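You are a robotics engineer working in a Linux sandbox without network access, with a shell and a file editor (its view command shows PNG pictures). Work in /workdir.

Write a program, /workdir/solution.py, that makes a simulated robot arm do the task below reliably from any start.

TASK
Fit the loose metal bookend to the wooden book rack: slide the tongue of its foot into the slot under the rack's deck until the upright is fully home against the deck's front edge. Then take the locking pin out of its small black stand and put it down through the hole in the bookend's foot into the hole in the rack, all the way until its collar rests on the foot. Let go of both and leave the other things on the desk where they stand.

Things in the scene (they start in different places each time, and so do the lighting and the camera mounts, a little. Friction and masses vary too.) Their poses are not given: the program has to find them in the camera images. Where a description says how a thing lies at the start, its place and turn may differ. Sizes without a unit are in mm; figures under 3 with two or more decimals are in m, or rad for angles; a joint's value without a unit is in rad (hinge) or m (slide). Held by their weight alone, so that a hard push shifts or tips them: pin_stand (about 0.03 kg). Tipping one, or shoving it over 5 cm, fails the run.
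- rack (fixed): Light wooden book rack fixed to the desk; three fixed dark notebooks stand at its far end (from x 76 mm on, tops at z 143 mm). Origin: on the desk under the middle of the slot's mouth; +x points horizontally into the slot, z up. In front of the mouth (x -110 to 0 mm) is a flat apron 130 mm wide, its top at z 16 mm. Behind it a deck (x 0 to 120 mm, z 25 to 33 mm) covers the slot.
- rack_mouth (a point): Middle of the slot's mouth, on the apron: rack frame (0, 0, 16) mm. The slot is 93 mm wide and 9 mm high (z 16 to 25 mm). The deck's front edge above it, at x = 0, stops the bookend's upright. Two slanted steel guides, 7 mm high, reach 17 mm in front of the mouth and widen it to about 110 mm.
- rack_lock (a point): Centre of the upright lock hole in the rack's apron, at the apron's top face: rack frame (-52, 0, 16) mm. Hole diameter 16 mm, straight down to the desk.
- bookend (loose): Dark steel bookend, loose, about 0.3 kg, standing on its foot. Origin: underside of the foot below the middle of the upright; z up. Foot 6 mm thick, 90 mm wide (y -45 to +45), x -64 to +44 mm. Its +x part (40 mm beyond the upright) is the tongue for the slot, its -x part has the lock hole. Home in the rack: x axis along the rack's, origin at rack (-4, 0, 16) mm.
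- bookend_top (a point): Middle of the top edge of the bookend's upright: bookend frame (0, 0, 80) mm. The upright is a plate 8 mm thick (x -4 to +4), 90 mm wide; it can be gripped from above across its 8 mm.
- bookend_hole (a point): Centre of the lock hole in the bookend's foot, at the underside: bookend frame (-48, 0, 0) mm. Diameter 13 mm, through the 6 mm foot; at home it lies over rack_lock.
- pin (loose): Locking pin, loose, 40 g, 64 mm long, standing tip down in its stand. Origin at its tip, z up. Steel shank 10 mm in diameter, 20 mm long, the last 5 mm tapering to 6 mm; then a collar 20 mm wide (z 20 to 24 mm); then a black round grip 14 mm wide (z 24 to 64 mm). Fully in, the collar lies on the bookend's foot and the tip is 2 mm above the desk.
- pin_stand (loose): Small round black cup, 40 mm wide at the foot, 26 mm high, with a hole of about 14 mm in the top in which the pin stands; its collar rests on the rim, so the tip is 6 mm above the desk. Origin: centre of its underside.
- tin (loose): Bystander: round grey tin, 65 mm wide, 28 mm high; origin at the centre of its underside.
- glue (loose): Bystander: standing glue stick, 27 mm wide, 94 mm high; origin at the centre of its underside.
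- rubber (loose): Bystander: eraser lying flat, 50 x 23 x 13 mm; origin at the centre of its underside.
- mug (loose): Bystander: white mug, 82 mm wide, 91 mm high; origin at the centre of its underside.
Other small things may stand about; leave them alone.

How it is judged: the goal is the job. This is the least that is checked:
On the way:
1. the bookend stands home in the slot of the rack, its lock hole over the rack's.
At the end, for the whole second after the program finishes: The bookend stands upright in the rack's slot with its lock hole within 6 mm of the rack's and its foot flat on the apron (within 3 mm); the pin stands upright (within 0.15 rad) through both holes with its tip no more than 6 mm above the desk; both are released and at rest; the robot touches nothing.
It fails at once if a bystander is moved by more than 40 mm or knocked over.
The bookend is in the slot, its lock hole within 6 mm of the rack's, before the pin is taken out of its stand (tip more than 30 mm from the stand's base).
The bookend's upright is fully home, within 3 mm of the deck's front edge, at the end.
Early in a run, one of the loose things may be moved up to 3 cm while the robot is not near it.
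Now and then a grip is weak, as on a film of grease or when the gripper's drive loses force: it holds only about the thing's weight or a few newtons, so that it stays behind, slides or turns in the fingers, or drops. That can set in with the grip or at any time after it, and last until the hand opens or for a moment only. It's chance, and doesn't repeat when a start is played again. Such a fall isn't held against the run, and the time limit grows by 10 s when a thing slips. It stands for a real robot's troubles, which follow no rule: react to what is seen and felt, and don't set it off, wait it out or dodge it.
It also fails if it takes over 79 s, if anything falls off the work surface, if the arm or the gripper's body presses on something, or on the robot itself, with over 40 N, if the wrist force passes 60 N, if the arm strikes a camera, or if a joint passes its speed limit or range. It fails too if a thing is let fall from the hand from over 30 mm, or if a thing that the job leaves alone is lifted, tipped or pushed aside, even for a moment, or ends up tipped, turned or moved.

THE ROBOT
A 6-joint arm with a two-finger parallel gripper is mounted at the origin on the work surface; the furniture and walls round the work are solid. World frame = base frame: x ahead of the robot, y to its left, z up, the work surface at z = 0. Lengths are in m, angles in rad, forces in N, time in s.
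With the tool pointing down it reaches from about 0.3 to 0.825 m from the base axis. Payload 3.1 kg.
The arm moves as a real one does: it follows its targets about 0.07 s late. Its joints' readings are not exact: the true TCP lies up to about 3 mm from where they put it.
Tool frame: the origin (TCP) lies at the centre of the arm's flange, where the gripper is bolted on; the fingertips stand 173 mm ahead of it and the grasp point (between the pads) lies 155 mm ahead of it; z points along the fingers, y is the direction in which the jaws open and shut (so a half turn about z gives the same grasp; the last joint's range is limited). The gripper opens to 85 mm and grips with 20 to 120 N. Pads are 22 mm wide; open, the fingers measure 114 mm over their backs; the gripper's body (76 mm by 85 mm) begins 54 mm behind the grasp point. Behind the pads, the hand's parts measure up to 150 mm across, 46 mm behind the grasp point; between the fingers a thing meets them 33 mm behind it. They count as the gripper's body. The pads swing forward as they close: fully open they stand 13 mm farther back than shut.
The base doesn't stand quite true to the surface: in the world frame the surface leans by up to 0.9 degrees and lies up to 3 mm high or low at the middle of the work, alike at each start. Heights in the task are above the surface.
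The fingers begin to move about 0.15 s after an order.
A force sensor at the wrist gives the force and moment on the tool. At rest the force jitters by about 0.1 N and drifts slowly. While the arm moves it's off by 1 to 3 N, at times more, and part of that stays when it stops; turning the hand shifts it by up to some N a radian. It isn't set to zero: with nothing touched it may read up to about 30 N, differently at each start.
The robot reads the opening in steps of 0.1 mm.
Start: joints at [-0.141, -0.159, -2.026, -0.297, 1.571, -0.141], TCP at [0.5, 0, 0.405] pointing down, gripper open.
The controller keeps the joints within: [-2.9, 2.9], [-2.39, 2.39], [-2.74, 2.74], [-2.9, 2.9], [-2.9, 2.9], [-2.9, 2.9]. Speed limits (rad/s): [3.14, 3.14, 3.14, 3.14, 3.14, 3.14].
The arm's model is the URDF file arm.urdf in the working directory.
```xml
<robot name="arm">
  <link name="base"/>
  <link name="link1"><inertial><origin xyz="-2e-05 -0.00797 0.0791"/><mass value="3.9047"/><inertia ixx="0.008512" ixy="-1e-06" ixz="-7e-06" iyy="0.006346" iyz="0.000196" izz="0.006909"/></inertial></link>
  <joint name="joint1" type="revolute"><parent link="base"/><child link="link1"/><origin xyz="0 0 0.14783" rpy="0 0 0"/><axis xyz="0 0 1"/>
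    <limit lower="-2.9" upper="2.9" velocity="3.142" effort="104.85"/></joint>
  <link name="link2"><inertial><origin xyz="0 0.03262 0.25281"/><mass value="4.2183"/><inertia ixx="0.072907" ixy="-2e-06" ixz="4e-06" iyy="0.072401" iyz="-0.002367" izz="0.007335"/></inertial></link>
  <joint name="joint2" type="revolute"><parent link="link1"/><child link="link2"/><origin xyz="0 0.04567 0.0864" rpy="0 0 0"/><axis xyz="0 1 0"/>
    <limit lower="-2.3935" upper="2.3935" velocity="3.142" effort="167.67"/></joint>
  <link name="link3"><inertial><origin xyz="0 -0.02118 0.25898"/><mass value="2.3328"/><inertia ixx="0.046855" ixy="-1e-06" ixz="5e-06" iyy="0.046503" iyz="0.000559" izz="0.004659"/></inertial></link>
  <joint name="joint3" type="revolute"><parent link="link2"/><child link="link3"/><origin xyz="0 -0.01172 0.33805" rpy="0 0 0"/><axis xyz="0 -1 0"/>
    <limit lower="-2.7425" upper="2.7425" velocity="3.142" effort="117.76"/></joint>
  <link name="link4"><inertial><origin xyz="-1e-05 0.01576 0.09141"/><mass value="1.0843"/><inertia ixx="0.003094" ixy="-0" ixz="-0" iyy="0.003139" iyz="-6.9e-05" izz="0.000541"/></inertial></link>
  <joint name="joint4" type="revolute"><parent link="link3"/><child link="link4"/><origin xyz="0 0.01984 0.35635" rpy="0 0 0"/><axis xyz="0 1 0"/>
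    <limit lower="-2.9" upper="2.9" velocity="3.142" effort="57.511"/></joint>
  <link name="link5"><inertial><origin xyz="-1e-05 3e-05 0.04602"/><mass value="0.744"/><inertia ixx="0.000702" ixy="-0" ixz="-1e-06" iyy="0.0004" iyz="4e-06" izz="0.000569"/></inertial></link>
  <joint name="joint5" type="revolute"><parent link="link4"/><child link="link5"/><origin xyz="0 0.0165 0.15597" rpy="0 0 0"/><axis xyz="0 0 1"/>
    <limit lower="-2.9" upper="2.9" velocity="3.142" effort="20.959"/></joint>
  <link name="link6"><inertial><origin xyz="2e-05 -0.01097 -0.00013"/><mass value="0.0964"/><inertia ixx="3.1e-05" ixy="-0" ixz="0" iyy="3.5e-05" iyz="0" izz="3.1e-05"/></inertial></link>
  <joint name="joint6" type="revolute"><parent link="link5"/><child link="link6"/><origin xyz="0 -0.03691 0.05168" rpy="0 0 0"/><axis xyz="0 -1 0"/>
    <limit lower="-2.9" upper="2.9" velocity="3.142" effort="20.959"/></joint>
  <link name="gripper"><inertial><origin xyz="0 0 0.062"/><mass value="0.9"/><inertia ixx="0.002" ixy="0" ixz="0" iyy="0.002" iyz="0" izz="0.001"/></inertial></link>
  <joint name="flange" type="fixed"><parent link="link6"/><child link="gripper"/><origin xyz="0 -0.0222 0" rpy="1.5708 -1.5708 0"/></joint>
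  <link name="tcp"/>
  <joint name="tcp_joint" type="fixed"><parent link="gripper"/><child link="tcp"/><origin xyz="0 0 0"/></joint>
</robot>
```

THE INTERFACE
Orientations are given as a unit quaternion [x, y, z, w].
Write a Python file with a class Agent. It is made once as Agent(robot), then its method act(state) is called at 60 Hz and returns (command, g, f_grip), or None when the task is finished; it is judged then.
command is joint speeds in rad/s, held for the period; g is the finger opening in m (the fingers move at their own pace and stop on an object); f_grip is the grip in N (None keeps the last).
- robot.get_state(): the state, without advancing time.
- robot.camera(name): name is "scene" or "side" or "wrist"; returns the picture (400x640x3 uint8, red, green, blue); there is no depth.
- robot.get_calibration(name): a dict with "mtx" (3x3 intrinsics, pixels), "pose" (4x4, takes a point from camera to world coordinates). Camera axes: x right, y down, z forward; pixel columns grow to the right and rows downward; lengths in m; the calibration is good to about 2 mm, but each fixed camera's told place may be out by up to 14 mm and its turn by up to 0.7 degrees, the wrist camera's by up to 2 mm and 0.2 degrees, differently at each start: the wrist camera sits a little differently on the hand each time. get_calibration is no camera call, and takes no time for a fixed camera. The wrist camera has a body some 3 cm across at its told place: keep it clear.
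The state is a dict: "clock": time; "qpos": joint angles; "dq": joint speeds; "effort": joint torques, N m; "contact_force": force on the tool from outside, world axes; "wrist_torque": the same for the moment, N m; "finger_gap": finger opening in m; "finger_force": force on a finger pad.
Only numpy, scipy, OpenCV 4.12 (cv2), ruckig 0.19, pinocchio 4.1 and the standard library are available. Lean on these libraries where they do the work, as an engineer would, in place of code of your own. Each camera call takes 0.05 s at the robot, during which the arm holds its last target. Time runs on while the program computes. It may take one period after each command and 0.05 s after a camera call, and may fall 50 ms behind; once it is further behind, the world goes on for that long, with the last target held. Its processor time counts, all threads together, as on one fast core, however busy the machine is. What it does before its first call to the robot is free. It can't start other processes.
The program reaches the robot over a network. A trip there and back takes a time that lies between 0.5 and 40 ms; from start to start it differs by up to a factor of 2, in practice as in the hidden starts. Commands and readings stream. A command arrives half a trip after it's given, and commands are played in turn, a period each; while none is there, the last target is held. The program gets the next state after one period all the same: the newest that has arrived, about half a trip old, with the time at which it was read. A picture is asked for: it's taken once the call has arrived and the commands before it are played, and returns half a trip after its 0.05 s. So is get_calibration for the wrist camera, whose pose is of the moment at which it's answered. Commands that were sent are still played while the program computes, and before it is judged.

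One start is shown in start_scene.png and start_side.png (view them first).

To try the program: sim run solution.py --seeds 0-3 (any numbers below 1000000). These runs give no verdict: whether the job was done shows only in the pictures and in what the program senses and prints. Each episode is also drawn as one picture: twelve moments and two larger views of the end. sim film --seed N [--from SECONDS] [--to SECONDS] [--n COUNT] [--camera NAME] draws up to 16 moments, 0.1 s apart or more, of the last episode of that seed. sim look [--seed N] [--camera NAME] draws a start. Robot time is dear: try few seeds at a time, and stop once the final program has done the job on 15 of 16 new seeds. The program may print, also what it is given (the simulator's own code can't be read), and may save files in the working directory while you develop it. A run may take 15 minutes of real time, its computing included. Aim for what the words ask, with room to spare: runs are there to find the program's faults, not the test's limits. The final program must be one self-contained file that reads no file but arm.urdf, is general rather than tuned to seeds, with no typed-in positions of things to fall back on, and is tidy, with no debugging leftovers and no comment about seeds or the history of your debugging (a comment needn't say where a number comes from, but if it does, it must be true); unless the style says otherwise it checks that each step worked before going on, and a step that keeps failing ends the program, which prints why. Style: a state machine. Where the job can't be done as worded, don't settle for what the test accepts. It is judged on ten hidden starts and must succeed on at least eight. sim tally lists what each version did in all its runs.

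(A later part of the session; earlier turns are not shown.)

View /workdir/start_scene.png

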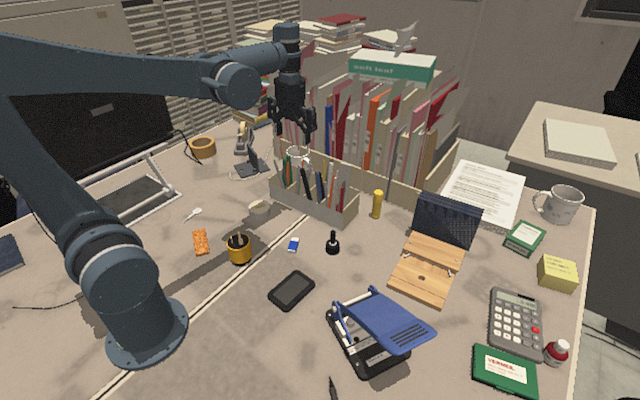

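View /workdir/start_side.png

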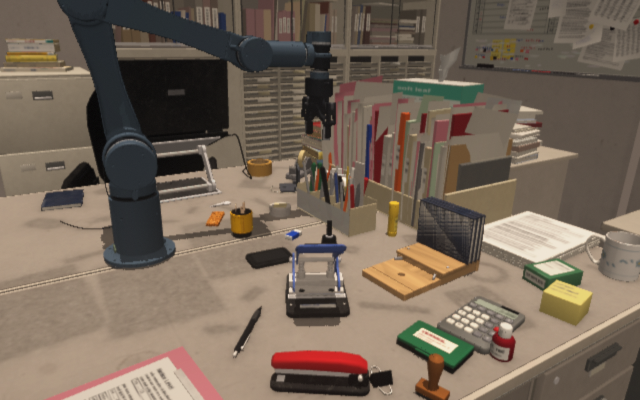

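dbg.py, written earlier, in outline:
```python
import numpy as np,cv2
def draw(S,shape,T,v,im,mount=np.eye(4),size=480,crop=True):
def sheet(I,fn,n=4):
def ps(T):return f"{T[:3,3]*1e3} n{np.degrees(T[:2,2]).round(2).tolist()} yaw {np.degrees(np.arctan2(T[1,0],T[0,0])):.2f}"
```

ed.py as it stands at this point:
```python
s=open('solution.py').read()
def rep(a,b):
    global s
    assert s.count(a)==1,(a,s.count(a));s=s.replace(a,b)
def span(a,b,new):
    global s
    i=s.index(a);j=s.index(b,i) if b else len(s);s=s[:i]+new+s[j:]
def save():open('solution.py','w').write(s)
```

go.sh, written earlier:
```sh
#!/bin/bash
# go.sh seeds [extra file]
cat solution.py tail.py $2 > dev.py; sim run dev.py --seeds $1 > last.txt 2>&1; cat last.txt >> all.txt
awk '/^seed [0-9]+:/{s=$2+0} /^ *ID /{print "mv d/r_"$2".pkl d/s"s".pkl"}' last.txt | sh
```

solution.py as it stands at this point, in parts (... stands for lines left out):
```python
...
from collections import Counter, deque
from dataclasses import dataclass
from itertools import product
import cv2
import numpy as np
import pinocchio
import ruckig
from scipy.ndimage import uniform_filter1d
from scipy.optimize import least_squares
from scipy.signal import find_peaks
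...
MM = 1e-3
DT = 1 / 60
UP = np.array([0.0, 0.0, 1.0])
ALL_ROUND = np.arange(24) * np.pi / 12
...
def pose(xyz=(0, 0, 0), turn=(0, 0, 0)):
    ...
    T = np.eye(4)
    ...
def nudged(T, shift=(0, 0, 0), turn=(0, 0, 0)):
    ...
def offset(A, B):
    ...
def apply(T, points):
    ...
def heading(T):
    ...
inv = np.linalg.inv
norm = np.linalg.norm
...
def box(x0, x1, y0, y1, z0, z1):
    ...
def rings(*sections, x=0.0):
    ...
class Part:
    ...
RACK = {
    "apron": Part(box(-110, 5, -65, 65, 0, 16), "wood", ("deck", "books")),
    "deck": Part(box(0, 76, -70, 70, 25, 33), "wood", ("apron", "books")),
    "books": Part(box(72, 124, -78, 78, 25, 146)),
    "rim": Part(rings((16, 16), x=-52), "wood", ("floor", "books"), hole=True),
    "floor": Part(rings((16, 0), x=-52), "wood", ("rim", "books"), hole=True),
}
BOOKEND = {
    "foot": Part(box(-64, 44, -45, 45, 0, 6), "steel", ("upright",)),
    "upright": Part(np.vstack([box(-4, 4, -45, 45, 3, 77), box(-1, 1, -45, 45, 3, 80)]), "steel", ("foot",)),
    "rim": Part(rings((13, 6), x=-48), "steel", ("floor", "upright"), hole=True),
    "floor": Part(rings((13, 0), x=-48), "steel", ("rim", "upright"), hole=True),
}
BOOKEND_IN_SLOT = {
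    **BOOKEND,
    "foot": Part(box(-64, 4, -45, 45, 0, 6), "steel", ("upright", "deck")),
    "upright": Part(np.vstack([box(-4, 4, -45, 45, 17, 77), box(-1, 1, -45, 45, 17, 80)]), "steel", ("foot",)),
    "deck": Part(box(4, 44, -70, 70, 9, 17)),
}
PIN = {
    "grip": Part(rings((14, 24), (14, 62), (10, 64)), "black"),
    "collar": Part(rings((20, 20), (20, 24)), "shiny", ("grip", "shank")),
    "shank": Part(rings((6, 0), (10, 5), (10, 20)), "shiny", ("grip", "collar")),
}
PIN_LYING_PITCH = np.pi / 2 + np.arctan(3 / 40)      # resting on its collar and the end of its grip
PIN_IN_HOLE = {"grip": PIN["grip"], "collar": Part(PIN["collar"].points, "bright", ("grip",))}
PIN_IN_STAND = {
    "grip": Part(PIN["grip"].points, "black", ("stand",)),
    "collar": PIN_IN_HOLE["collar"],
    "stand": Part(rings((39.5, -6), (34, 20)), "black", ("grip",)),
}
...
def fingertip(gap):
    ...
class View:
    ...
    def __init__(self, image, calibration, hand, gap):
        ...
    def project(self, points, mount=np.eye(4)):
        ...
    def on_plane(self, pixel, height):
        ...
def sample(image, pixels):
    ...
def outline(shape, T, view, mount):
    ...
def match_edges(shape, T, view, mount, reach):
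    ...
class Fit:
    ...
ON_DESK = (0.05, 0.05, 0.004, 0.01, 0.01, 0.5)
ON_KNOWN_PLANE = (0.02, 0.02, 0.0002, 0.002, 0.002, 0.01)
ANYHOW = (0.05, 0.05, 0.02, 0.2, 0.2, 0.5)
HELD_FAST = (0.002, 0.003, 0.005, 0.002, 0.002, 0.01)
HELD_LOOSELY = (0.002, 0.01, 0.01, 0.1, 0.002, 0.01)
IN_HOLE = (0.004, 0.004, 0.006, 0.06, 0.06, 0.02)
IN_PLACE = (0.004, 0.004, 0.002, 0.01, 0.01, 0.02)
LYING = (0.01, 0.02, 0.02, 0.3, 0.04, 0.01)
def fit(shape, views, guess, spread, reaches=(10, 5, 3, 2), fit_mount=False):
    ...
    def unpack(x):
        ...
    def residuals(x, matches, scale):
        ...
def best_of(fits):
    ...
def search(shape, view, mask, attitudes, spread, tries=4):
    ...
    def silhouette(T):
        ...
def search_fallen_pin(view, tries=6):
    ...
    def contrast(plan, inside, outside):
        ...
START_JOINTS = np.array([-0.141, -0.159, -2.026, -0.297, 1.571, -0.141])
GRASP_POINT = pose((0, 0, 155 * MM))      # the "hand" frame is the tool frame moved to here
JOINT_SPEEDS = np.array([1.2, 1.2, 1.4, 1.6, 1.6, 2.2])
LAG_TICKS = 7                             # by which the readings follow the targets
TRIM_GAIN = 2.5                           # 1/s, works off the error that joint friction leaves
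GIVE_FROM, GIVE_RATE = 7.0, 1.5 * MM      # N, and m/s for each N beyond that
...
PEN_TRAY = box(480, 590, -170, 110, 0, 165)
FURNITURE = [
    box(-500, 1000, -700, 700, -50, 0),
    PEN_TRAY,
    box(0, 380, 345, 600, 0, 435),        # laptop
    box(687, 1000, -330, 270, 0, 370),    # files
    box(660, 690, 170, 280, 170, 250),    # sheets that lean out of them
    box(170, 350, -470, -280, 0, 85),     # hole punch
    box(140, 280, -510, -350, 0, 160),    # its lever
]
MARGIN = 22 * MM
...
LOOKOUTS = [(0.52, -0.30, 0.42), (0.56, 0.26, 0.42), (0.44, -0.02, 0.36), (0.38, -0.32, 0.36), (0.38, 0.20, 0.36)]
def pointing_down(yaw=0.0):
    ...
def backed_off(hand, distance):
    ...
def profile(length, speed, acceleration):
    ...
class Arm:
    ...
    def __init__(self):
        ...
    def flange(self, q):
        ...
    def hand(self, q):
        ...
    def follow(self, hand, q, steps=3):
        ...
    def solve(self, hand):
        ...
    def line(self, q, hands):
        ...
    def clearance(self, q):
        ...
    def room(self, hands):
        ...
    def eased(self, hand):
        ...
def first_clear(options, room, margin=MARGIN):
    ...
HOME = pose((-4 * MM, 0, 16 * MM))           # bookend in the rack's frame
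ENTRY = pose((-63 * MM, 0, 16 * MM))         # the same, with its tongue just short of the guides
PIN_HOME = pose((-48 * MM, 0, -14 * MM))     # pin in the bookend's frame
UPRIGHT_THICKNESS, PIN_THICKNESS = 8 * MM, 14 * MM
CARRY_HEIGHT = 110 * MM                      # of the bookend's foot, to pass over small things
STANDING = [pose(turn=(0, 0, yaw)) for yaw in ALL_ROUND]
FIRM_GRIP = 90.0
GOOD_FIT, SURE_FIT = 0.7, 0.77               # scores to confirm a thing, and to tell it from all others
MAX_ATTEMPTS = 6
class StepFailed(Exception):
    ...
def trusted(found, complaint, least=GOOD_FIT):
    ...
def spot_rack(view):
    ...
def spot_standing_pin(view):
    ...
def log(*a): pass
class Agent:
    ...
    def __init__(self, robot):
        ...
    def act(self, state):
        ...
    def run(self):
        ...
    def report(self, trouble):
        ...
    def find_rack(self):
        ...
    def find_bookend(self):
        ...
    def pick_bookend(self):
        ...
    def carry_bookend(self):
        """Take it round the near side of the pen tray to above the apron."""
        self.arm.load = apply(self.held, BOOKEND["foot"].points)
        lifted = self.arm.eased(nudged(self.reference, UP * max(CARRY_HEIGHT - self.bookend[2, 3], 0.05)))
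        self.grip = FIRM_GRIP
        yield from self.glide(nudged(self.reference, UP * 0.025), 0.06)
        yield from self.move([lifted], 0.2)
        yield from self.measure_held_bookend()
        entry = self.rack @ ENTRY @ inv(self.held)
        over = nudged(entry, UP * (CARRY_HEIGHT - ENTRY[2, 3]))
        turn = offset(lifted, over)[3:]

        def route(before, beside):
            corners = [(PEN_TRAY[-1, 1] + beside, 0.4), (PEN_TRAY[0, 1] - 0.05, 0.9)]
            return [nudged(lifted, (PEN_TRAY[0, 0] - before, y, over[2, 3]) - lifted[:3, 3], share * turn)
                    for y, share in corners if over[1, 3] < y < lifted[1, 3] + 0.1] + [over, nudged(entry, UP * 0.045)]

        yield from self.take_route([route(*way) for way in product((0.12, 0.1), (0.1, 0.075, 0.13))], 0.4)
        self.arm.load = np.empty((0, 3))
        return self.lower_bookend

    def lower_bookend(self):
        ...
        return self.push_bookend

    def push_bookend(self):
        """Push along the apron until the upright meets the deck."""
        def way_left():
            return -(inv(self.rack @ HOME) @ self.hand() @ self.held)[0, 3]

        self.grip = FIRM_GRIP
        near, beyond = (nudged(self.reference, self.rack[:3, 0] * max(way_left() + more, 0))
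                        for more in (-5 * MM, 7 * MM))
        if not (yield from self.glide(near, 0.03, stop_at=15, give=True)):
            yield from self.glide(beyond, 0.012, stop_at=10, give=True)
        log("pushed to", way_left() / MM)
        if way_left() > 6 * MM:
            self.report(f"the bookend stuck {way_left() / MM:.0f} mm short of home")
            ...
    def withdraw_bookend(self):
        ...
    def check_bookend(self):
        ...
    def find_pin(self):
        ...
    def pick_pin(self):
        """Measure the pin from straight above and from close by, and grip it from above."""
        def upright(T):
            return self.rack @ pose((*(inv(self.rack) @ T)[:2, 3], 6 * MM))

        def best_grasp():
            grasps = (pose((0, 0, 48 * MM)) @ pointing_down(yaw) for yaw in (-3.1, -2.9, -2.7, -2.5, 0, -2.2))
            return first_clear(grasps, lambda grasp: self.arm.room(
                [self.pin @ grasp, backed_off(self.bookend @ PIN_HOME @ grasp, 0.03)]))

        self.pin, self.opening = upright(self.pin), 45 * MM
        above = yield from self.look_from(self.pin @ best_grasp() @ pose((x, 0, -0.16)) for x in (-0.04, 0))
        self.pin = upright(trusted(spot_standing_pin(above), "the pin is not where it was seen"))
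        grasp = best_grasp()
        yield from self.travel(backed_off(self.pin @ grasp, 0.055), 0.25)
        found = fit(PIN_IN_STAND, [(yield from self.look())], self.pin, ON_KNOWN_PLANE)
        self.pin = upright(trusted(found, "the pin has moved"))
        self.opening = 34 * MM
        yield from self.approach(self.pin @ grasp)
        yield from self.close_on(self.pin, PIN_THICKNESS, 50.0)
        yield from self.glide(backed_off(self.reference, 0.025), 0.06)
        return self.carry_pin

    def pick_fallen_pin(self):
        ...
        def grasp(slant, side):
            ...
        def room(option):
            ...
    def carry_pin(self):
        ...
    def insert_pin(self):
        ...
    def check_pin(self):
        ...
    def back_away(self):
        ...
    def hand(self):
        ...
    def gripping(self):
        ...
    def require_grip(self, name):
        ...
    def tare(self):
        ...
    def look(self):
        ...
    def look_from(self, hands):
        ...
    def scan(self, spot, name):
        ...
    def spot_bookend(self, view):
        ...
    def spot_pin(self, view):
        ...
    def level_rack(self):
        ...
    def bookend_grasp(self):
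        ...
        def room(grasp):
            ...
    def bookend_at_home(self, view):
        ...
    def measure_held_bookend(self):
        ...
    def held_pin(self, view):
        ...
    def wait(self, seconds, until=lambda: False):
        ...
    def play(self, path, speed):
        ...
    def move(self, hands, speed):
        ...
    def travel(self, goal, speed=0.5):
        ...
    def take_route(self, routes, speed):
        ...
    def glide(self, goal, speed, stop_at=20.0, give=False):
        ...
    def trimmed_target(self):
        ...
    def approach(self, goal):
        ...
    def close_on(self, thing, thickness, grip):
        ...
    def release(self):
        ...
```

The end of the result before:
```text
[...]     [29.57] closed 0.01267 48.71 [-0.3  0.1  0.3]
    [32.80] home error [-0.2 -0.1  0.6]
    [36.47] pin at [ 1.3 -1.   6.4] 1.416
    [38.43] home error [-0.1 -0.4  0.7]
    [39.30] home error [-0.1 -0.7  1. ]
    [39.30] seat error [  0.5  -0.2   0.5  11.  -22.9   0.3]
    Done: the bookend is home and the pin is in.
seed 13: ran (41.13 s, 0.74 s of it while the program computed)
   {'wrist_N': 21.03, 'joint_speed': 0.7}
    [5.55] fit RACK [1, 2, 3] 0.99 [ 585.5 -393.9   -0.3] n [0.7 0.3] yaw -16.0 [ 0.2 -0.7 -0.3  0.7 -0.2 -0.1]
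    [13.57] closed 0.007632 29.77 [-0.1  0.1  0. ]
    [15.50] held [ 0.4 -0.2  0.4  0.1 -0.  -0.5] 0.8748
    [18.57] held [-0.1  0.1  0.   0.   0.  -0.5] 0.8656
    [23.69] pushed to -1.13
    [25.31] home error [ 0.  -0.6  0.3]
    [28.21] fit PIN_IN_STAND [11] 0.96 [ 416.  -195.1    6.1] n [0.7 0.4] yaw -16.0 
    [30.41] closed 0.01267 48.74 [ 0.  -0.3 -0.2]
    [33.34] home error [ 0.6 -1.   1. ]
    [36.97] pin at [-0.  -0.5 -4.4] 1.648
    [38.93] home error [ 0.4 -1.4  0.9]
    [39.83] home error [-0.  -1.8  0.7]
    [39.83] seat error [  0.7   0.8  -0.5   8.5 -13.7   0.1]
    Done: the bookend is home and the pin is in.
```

```bash
cd /workdir; cat > t11.py <<'E'
from dbg import *;import sys
for s in sys.argv[1:]:
    R=load(s);t=np.array([x[0]['clock'] for x in R['ticks']]);F=np.array([x[0]['contact_force'] for x in R['ticks']]);F-=F[0];n=np.linalg.norm(F,axis=1)
    st=[(float(l[1:l.index(']')]),l.split()[-1]) for l in R['log'] if 'STEP' in l];o=[]
    while n.max()>11:
        i=n.argmax();o.append(f"{t[i]:.1f} {[b for a,b in st if a<=t[i]][-1]} {F[i].round()}");n[abs(t-t[i])<.8]=0
    print(s,'; '.join(o),[l for l in R['log'] if 'slid' in l])
E
python t11.py 1 8 9 10 11 12 13; python dbg.py t 12 29 30.6 4;echo; python dbg.py t 13 35.9 37.2 4; echo; python dbg.py t 1 13.3 14.5 3; python dbg.py v 12 11 12
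```

View /workdir/z.png

```text
1 13.7 carry_bookend [-7. -2. 32.]; 23.8 push_bookend [-19.   8.   8.]; 1.9 find_rack [ 7. 11.  2.]; 16.5 carry_bookend [-9.  9. -3.]; 37.0 insert_pin [-3.  3. 10.] ['[33.44] slid 1 2.5290413', '[37.22] slid 1 2.6158257']
8 15.5 carry_bookend [-3.  1. 34.]; 25.6 push_bookend [-12.   7.  11.]; 18.3 carry_bookend [-7. 11. -3.]; 41.0 check_pin [ 7. 10. -0.]; 38.2 insert_pin [ 1.  4. 10.] ['[34.67] slid 2.5 3.5476913', '[38.46] slid 2.5 3.5717566']
9 23.1 push_bookend [-14.   4.   9.]; 31.7 carry_pin [ 6. 12. -1.]; 35.9 insert_pin [-4.  3. 12.] ['[32.56] slid 1.5 2.9655442', '[36.08] slid 1.5 3.1583076']
10 22.8 push_bookend [-11.  10.   7.]; 0.3 find_rack [ 1. 13. -1.]; 15.5 carry_bookend [-5. 10. -4.] ['[39.96] slid 2.5 3.400871', '[43.81] slid 2.5 3.4623303']
11 23.2 push_bookend [-14.  11.   8.]; 31.5 carry_pin [ 2. 11.  0.] ['[33.36] slid -4 4.146347', '[37.07] slid -4 4.2377524']
12 23.1 push_bookend [-17.  11.  12.]; 0.3 find_rack [ 1. 13. -2.]; 31.4 carry_pin [ 4. 13.  0.]; 36.2 insert_pin [-1.  2. 11.] ['[32.80] slid -5 4.0479584', '[36.47] slid -5 3.9541337']
13 23.7 push_bookend [-16.  11.   9.]; 0.3 find_rack [ 1. 13. -1.]; 16.3 carry_bookend [-5. 11. -4.] ['[33.34] slid 2 2.653169', '[36.97] slid 6 2.7869186']
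29.01 [ 426.1 -108.2   53.8] [ 0.1  0.3  0.4  0.9 -0.7 -0.7] [0.2 0.1 0.5] [0.  0.  0.3] 34.0 0
29.07 [ 425.9 -108.1   53.5] [-0.1  0.4  0.1  1.2  0.  -0.7] [0.2 0.1 0.5] [0.  0.1 0.1] 34.0 0
29.14 [ 425.9 -108.1   53.4] [-0.1  0.4  0.   1.2  0.1 -0.7] [0.2 0.1 0.5] [0.  0.1 0.2] 34.0 0
29.21 [ 425.9 -108.1   53.4] [-0.1  0.4  0.   1.2  0.1 -0.7] [0.2 0.1 0.5] [ 0.  -0.   0.1] 32.5 0
29.27 [ 425.9 -108.1   53.4] [-0.1  0.4  0.   1.2  0.1 -0.7] [0.2 0.1 0.5] [0.1 0.1 0. ] 23.2 0
29.34 [ 425.8 -108.2   53.5] [-0.2  0.3  0.1  0.7  0.2 -0.7] [0.2 0.1 0.5] [0.6 1.1 1.6] 13.4 17
29.41 [ 425.9 -108.3   53.6] [-0.1  0.2  0.2  0.4 -0.2 -0.7] [0.2 0.1 0.5] [-0.1  0.2  1.3] 12.7 49
29.48 [ 426.  -108.3   53.6] [-0.   0.2  0.2  0.3 -0.3 -0.7] [0.2 0.1 0.5] [-0.2  0.3  0.4] 12.7 49
29.54 [ 426.  -108.3   53.6] [-0.   0.2  0.2  0.3 -0.3 -0.7] [0.2 0.1 0.5] [-0.1  0.1  0.3] 12.7 49
29.61 [ 426.  -108.3   53.6] [-0.   0.2  0.1  0.3 -0.3 -0.7] [0.2 0.1 0.4] [-0.   0.   0.3] 12.7 49
29.68 [ 426.  -108.3   53.6] [-0.1  0.2 -1.4  0.3 -0.3 -0.7] [0.2 0.1 0.4] [-0.2 -0.   0.3] 12.7 49
29.74 [ 425.9 -108.3   53.6] [-0.1  0.2 -4.7  0.4 -0.3 -0.7] [0.2 0.  0.4] [ 0.3  0.1 -0.3] 12.7 49
29.81 [ 424.9 -107.8   54.6] [-1.2  0.6 -7.7  1.9  3.2 -0.7] [ 0.3 -0.   0.5] [-0.1  0.2 -1. ] 12.7 49
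29.88 [ 423.9 -107.4   57.6] [-2.2  1.  -8.7  2.7  5.3 -0.7] [ 0.6 -0.2  0.8] [ 0.   0.  -0.4] 12.7 49
29.94 [ 423.5 -107.2   61.3] [-2.7  1.1 -9.   3.1  6.2 -0.7] [ 1.1 -0.4  1.1] [-0.2 -0.4 -1. ] 12.7 49
30.01 [ 424.7 -107.7   66.6] [-1.6  0.6 -7.6  1.8  3.2 -0.6] [ 1.4 -0.5  1.3] [ 0.1 -0.3 -0.7] 12.7 49
30.07 [ 425.9 -108.    71.9] [-0.4  0.3 -5.4  0.6  0.3 -0.1] [ 1.5 -0.6  1.3] [-0.   0.3 -0.5] 12.7 49
30.14 [ 426.9 -108.3   76.2] [ 0.6  0.  -2.1 -0.4 -2.1  0.2] [ 1.5 -0.6  1.1] [-0.6  0.3  0. ] 12.7 49
30.21 [ 427.4 -108.5   78.6] [ 1.1 -0.2  0.2 -1.  -3.4  0.2] [ 1.3 -0.6  1. ] [-0.1  0.2  0.1] 12.7 49
30.27 [ 427.2 -108.4   78.8] [ 0.9 -0.1  0.4 -0.6 -2.4  0.2] [ 1.1 -0.6  0.9] [-0.2  0.1 -0.8] 12.7 49
30.34 [ 427.  -108.3   78.5] [ 0.7 -0.   0.1 -0.1 -1.4  0.2] [ 1.1 -0.6  0.8] [-0.1  0.  -0.6] 12.7 49
30.41 [ 426.9 -108.3   78.5] [ 0.6  0.   0.1 -0.  -1.1  0.2] [ 1.1 -0.6  0.8] [-0.1 -0.1 -0.5] 12.7 49
30.48 [ 426.7 -108.2   78.5] [ 0.4  0.1  0.1  0.1 -0.5  0.2] [ 1.1 -0.6  0.8] [-0.1  0.4 -0.7] 12.7 49
30.54 [ 426.6 -108.4   79.7] [ 0.3 -0.1  1.3 -0.1  0.6  0.1] [ 1.1 -0.6  0.8] [-0.5 -0.3 -1.3] 12.7 49

35.92 [ 536.1 -380.4   59.4] [-0.3 -0.2  2.  -0.2  0.5 -0.1] [-0.1 -0.2  0.7] [ 0.1 -0.2 -0.1] 13.1 27
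35.99 [ 536.1 -380.4   58.2] [-0.3 -0.3  2.  -0.3  0.5 -0.2] [-0.  -0.2  0.7] [ 0.2 -0.4 -0.4] 13.1 27
36.06 [ 536.1 -380.4   57. ] [-0.3 -0.2  2.  -0.3  0.5 -0.2] [ 0.  -0.1  0.8] [ 0.4 -0.4 -0.1] 13.1 27
36.12 [ 536.1 -380.5   55.8] [-0.3 -0.2  2.  -0.3  0.5 -0.2] [ 0.1 -0.1  0.8] [ 0.6 -0.1  0. ] 13.1 27
36.19 [ 536.1 -380.5   54.6] [-0.3 -0.2  2.  -0.3  0.5 -0.2] [ 0.1 -0.1  0.8] [ 0.3  0.  -0.2] 13.1 27
36.26 [ 536.1 -380.5   53.4] [-0.2 -0.2  2.  -0.4  0.5 -0.2] [ 0.2 -0.   0.8] [0.1 0.  0. ] 13.1 27
36.33 [ 536.1 -380.5   52.3] [-0.2 -0.2  2.1 -0.4  0.5 -0.2] [0.2 0.  0.8] [0.2 0.1 0.1] 13.1 27
36.39 [ 536.1 -380.5   51.1] [-0.2 -0.2  2.1 -0.4  0.5 -0.2] [0.3 0.1 0.8] [ 0.1  0.  -0.1] 13.1 27
36.46 [ 536.6 -380.8   50.7] [ 0.2 -0.5  2.9 -1.7 -1.1 -0.1] [0.3 0.1 0.7] [0.1 0.3 3.4] 13.2 27
36.52 [ 536.7 -380.9   49.8] [ 0.4 -0.6  3.1 -2.  -1.6 -0.1] [0.2 0.2 0.6] [0.5 0.2 2.9] 13.2 27
36.59 [ 536.6 -380.9   48.5] [ 0.3 -0.6  2.1 -1.8 -1.2 -0.2] [0.1 0.3 0.4] [ 0.8 -0.5  3. ] 13.2 27
36.66 [ 536.2 -380.7   47.1] [-0.1 -0.4  0.8 -1.1  0.3 -0.2] [0.1 0.4 0.3] [ 0.5 -0.4  2.9] 13.2 27
36.73 [ 536.2 -380.7   47. ] [-0.2 -0.4  0.7 -1.3  0.5 -0.1] [0.2 0.5 0.2] [-0.4  0.1  4.6] 13.2 28
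36.79 [ 536.2 -380.7   47. ] [-0.2 -0.4  0.7 -1.4  0.5 -0.1] [0.2 0.5 0.2] [-0.6  0.4  5.5] 13.2 27
36.86 [ 536.2 -380.7   47. ] [-0.2 -0.4  0.7 -1.4  0.5 -0.1] [0.2 0.5 0.2] [-0.6  0.5  5.8] 13.2 27
37.00 [ 536.2 -380.7   47. ] [-0.2 -0.4  0.7 -1.4  0.5 -0.1] [0.2 0.5 0.2] [-0.6  0.5  5.8] 13.2 27
37.07 [ 536.2 -380.7   47. ] [-0.2 -0.4  0.7 -1.3  0.5 -0.2] [0.2 0.5 0.2] [-0.7  0.6  6. ] 13.2 27
37.13 [ 536.2 -380.7   47. ] [-0.2 -0.4  0.7 -1.3  0.5 -0.2] [0.2 0.5 0.2] [-0.7  0.6  5.8] 13.2 27

13.31 [619.3 268.   55.9] [-1.5  2.1 -0.4 -1.4  0.7  4. ] [0.4 1.1 1.1] [-0.  -0.1 -0.1] 27.2 0
13.36 [619.4 268.   56. ] [-1.4  2.1 -0.3 -1.6  0.5  3.9] [0.4 1.1 1.1] [ 2.2  1.2 -0.2] 20.0 2
13.41 [620.2 268.1  57.3] [-0.6  2.2  1.  -2.9 -0.1  8.5] [0.4 1.1 1.1] [-1.8 -0.4  6.4] 15.3 22
13.46 [620.8 268.7  58.2] [ 0.   2.8  1.9 -1.9 -2.2  8.8] [0.4 1.1 1.1] [-1.1 -0.2  6.7] 14.8 22
13.51 [620.8 268.7  58.2] [ 0.   2.8  1.9 -2.6 -2.4  9.1] [0.4 1.1 1.1] [-1.3  0.   6.4] 14.8 22
13.56 [620.8 268.7  58.2] [ 0.   2.8  1.9 -2.6 -2.4  9. ] [0.4 1.1 1.1] [-1.1  0.2  6.5] 14.8 22
13.61 [620.9 268.6  58.2] [ 0.1  2.7  1.9 -2.5 -2.3  8.9] [0.4 1.1 1.1] [-1.2  0.3  6.3] 14.8 22
13.66 [621.3 268.9  59.4] [ 0.5  3.   3.  -3.7 -4.1 11.1] [0.4 0.7 0.9] [-7.9  2.6 22.3] 11.8 83
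13.71 [623.7 271.1  64.4] [  2.9   5.2   7.1  -6.2 -16.7  15. ] [0.1 0.2 0. ] [-4.5 -1.6 28.5] 9.2 85
13.76 [623.9 272.8  65.5] [  3.1   6.9   6.2  -6.4 -19.1  17.6] [-0.3 -0.6 -1.1] [-5.2 -1.8 31.2] 8.6 87
13.81 [624.2 272.1  65.9] [  3.4   6.2   3.7  -4.9 -19.1  15.8] [-0.7 -1.4 -2.2] [-5.1  0.7 27.3] 8.5 86
13.86 [623.8 271.6  66.7] [  3.    5.7   1.5  -4.  -16.5  14.7] [-1.1 -2.1 -3.3] [-5.   1.  24.1] 7.9 86
13.91 [623.3 271.3  67.9] [  2.5   5.4  -0.3  -2.7 -12.9  13.8] [-1.4 -2.8 -4.2] [-5.9  0.7 23.5] 7.3 87
13.96 [622.8 270.7  69. ] [ 2.   4.8 -2.2 -1.2 -9.3 11.9] [-1.7 -3.5 -4.9] [-2.   1.5 15.4] 7.1 87
14.01 [622.1 270.   69.4] [ 1.3  4.1 -4.8  1.8 -5.   7.7] [-1.9 -4.  -5.3] [3.  1.7 8.8] 6.9 86
14.06 [620.9 269.3  69.2] [ 0.1  3.4 -7.9  4.3  2.2  5.4] [-1.9 -4.4 -5.3] [1.4 0.8 2.2] 6.9 86
14.11 [619.6 267.9  69.1] [ -1.2   2.  -10.5   3.    8.3   2.6] [-1.9 -4.8 -4.9] [ 0.4  0.  -1.9] 6.9 86
14.16 [618.3 266.5  69.7] [ -2.5   0.6 -11.3   1.2  12.9  -0.1] [-1.6 -4.9 -4.2] [-0.4  0.2 -3.2] 6.9 86
14.21 [618.2 265.4  71.8] [-2.6 -0.5 -9.4  1.2 12.9 -2.7] [-1.2 -4.9 -3.3] [-0.4 -0.3 -2.6] 6.9 86
14.26 [618.8 264.6  74.6] [-2.  -1.3 -6.7  2.4 10.2 -4.8] [-1.  -4.7 -2.5] [-0.2 -0.5 -1.6] 6.9 86
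14.31 [619.3 264.   76.4] [-1.5 -1.9 -4.9  3.3  8.3 -6.4] [-0.8 -4.5 -1.8] [-0.  -0.1 -2.2] 6.9 86
14.36 [619.5 263.5  77.2] [-1.3 -2.4 -4.1  3.7  7.6 -7.5] [-0.6 -4.2 -1.3] [-0.4 -0.1 -2.5] 6.9 86
14.41 [619.6 263.2  77.8] [-1.2 -2.7 -3.5  3.9  7.2 -8.1] [-0.6 -4.2 -1.3] [-0.3  0.1 -2.8] 6.9 86
14.46 [619.8 262.8  78.5] [-1.  -3.1 -2.8  3.3  6.1 -8.6] [-0.6 -4.2 -1.3] [-0.3  0.3 -2.9] 6.9 86
```

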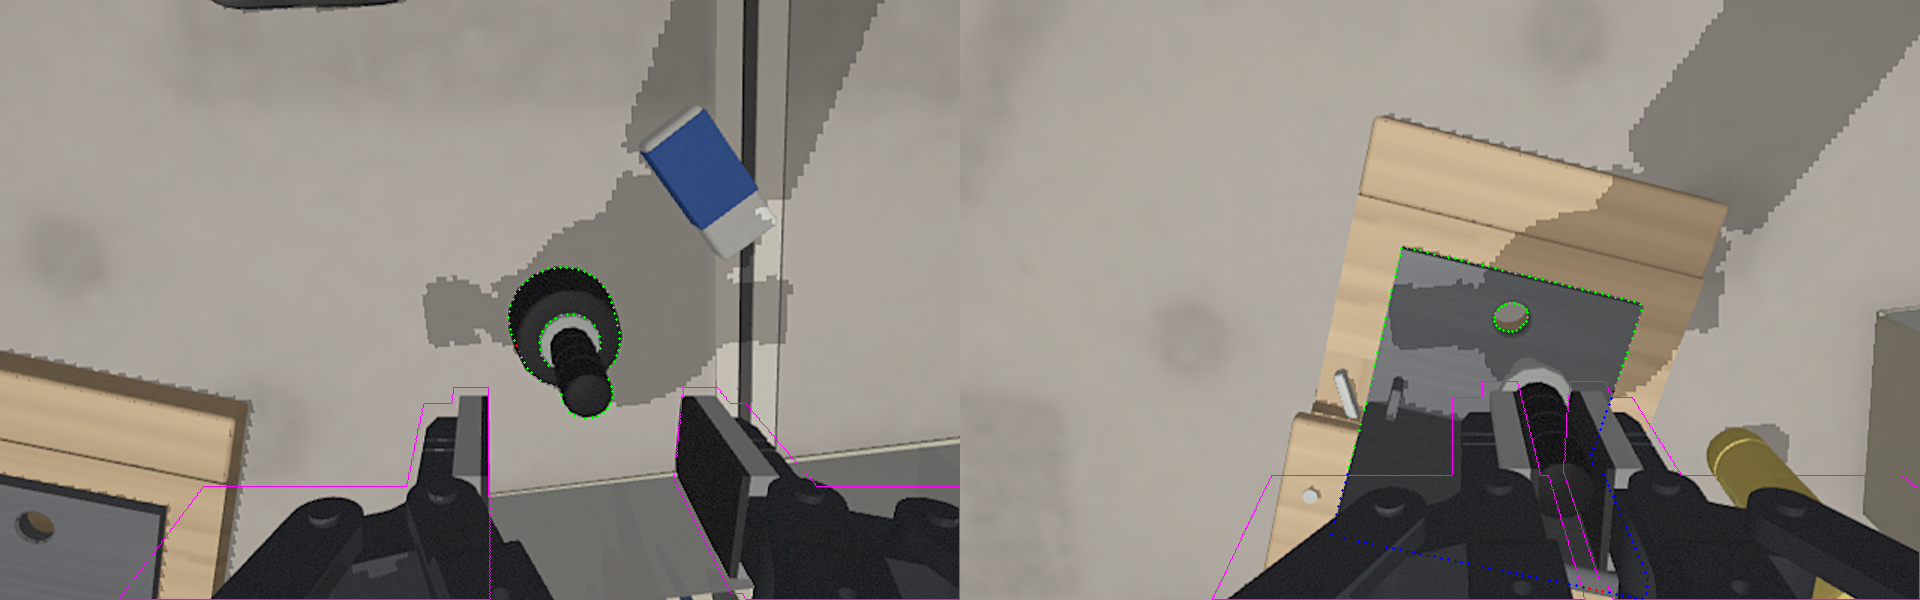

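```bash
cd /workdir; python - <<'E'
from ed import *
rep('''        self.grip = FIRM_GRIP
        yield from self.glide(nudged(self.reference, UP * 0.025), 0.06)
''','''        yield from self.glide(nudged(self.reference, UP * 0.025), 0.06)
        self.grip = FIRM_GRIP
''')
rep("backed_off(self.reference, 0.025), 0.06)","backed_off(self.reference, 0.022), 0.035)")
save()
E
cat > inj.sh <<'E'
#!/bin/bash
# inj.sh seed step delay
cat > inj.py <<EOF

_Logged = Agent
class Agent(_Logged):
    t0 = None; g = None
    def act(s, st):
        r = super().act(st)
        if s.t0 is None and s.attempts[s.$2]: s.t0 = st['clock'] + $3
        if r and s.t0 and s.t0 < st['clock'] < s.t0 + 0.25:
            if s.g is None: s.g = st['finger_gap'] + 0.004; log('INJECT')
            return r[0], s.g, r[2]
        return r
EOF
./go.sh $1 inj.py; head -2 last.txt; sed -n '/INJECT/,$p' last.txt | grep -v "search PIN_IN_STAND .* 0\.[0-4]"
E
chmod +x inj.sh; ./inj.sh 14 carry_pin 0.6; ./inj.sh 15 carry_bookend 2.9
```

```text
seed 14: ran (51.34 s, 1.19 s of it while the program computed)
  peaks (forces smoothed over 0.04 s; joint_speed as a share of its limit): {'wrist_N': 17.57, 'joint_speed': 0.7}
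    [31.46] INJECT
    [32.73] STEP insert_pin
    33.0 s: insert_pin failed: the pin slipped out of the fingers
    [32.96] STEP back_away
    [34.39] STEP find_pin
    [35.62] fit PIN_IN_HOLE [13] 0.06 [ 471.9 -417.4    3.1] n [1.  0.6] yaw 6.3 
    [35.62] fallen PIN [13] 0.54 [ 321.4 -387.    12.3] n [28.6 49.5] yaw -120.0 
    [35.62] STEP pick_pin
    [38.13] fit PIN_IN_STAND [15] 0.92 [ 401.7 -223.     6.2] n [0.9 0.5] yaw 6.3 
    [39.63] approached [ 0.2  0.2 -0.3 -0.   0.   0.1]
    [40.18] closed 0.01267 48.72 [-0.3 -0.3  0.2]
    [41.08] STEP carry_pin
    [42.97] STEP insert_pin
    [43.20] fit BOOKEND_IN_SLOT [16] 0.85 [ 521.6 -410.7   16.7] n [0.9 0.6] yaw 6.4 
    [43.20] home error [ 0.3 -0.7  0.8]
    [43.20] slid 3 3.7206657
    [44.90] approached [-0.1 -1.   0.5 -1.3 -0.4 -1.1]
    [46.75] contact [-0.8  0.7  6.2]
    [47.00] slid 3 3.526604
    [47.00] pin at [ 0.4 -1.1 -0. ] -0.02964
    [47.40] clearance 17.98
    [48.35] STEP check_pin
    [49.00] fit BOOKEND_IN_SLOT [18] 0.93 [ 521.6 -410.4   16.8] n [1.3 0.7] yaw 6.3 
    [49.00] home error [ 0.4 -0.5  0.9]
    [50.03] fit BOOKEND_IN_SLOT [19] 0.87 [ 521.2 -410.9   16.8] n [1.3 0.6] yaw 6.3 
    [50.03] home error [-0.  -1.   0.8]
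    [50.03] fit PIN_IN_HOLE [18, 19] 0.91 [ 473.2 -415.4    2.9] n [-0.1 -0.1] yaw 6.3 
    [50.03] seat error [  0.4   0.3  -0.2  13.4 -19.   -0.2]
    Done: the bookend is home and the pin is in.
seed 14 drawn, picture: /workdir/pics/film_25_14.png
1 run
seed 15: ran (53.94 s, 0.8 s of it while the program computed)
  peaks (forces smoothed over 0.04 s; joint_speed as a share of its limit): {'wrist_N': 17.43, 'joint_speed': 0.7}
    [16.22] INJECT
    [17.82] STEP lower_bookend
    18.1 s: lower_bookend failed: the bookend slipped out of the fingers
    [18.12] STEP back_away
    [19.56] STEP find_bookend
    [21.22] search BOOKEND [9] 1.00 [351.4 -30.6  -1. ] n [1.1 0.4] yaw -17.7 
    [21.22] fit BOOKEND_IN_SLOT [9] 0.00 [ 489.7 -401.5   16.9] n [0.7 0.4] yaw -24.0 
    [21.22] fit BOOKEND_IN_SLOT [9] 0.00 [ 480.6 -397.4   16.9] n [0.7 0.4] yaw -24.0 
    [21.22] fit BOOKEND_IN_SLOT [9] 0.00 [ 471.4 -393.3   17. ] n [0.7 0.4] yaw -24.0 
    [21.22] fit BOOKEND_IN_SLOT [9] 0.00 [ 462.3 -389.3   17.1] n [0.7 0.4] yaw -24.0 
    [21.22] STEP pick_bookend
    [21.22] grasp [-0.0, -0.2, -0.98] -0.9801
    [22.27] search BOOKEND [10] 0.98 [352.4 -31.4   0.9] n [1.  0.5] yaw -17.8 
    [22.27] fit BOOKEND_IN_SLOT [10] 0.00 [ 489.7 -401.5   16.9] n [0.7 0.4] yaw -24.0 
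    [22.27] fit BOOKEND_IN_SLOT [10] 0.00 [ 480.6 -397.4   16.9] n [0.7 0.4] yaw -24.0 
    [22.27] fit BOOKEND_IN_SLOT [10] 0.00 [ 471.4 -393.3   17. ] n [0.7 0.4] yaw -24.0 
    [22.27] fit BOOKEND_IN_SLOT [10] 0.00 [ 462.3 -389.3   17.1] n [0.7 0.4] yaw -24.0 
    [22.27] grasp [-0.0, -0.2, -0.98] -0.9801
    [23.42] fit BOOKEND [11] 1.00 [352.4 -31.2   1.1] n [0.9 0.6] yaw -17.7 
    [25.07] approached [ 0.   0.5 -0.2 -0.  -0.   1.4]
    [25.65] closed 0.007632 28.7 [-0.   0.2  0. ]
    [25.65] STEP carry_bookend
    [27.54] fit BOOKEND [12] 0.82 [352.5 -30.2 109.7] n [1.  0.6] yaw -17.6 
    [27.54] held [ 0.4 -0.   0.4  0.   0.  -0.3] 0.8238
    [27.54] clearance 8.626
    [29.09] STEP lower_bookend
    [29.38] fit BOOKEND [13] 0.88 [ 435.9 -378.4   63.2] n [0.7 0.5] yaw -24.1 
    [29.38] held [ 0.   0.  -0.2 -0.   0.  -0.9] 0.8767
    [31.00] approached [-0.5 -0.4 -0.2  0.1  0.2 -1.1]
    [31.33] contact [0.  0.8 4.1]
    [31.35] STEP push_bookend
    [34.23] contact [-9.9  7.4  6.1]
    [34.25] pushed to -1.205
    [34.68] clearance 17.11
    [35.63] STEP check_bookend
    [35.88] fit BOOKEND_IN_SLOT [14] 0.96 [ 489.8 -402.    17.7] n [1.  0.3] yaw -24.1 
    [35.88] home error [ 0.3 -0.5  0.8]
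    [35.88] STEP find_pin
    [37.48] search PIN_IN_STAND [15] 1.00 [ 397.9 -223.9    5.7] n [0.1 0. ] yaw 10.5 
    [37.48] STEP pick_pin
    [41.07] fit PIN_IN_STAND [17] 0.96 [ 401.3 -224.5    6.6] n [0.7 0.4] yaw -24.0 
    [42.57] approached [ 0.  -0.2 -0.3 -0.7  0.3 -0.1]
    [43.12] closed 0.01267 48.74 [-0.2  0.2 -0. ]
    [44.02] STEP carry_pin
    [45.77] STEP insert_pin
    [46.01] fit BOOKEND_IN_SLOT [18] 0.86 [ 490.3 -401.6   18. ] n [0.8 0.4] yaw -23.8 
    [46.01] home error [0.6 0.1 1.2]
    [46.01] slid 2.5 3.3470247
    [47.69] approached [-0.1 -0.7  0.3 -0.8 -0.4 -0.8]
    [49.59] contact [-0.9  0.8  6.7]
    [49.83] slid 2.5 3.252603
    [49.83] pin at [ 1.2 -1.2 -0.6] -0.5851
    [50.23] clearance 14.7
    [51.18] STEP check_pin
    [51.77] fit BOOKEND_IN_SLOT [20] 0.88 [ 490.1 -402.    17.8] n [1.1 0.3] yaw -23.9 
    [51.77] home error [ 0.6 -0.3  0.9]
    [52.63] fit BOOKEND_IN_SLOT [21] 0.89 [ 489.1 -402.5   17.7] n [1.  0.4] yaw -24.1 
    [52.63] home error [-0.1 -1.2  0.8]
    [52.63] fit PIN_IN_HOLE [20, 21] 1.00 [ 447.1 -383.3    3.8] n [-0.2  0.1] yaw -24.1 
    [52.63] seat error [  1.4  -0.8  -0.6   4.8 -20.8   0.2]
    Done: the bookend is home and the pin is in.
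seed 15 drawn, picture: /workdir/pics/film_26_15.png
1 run
```

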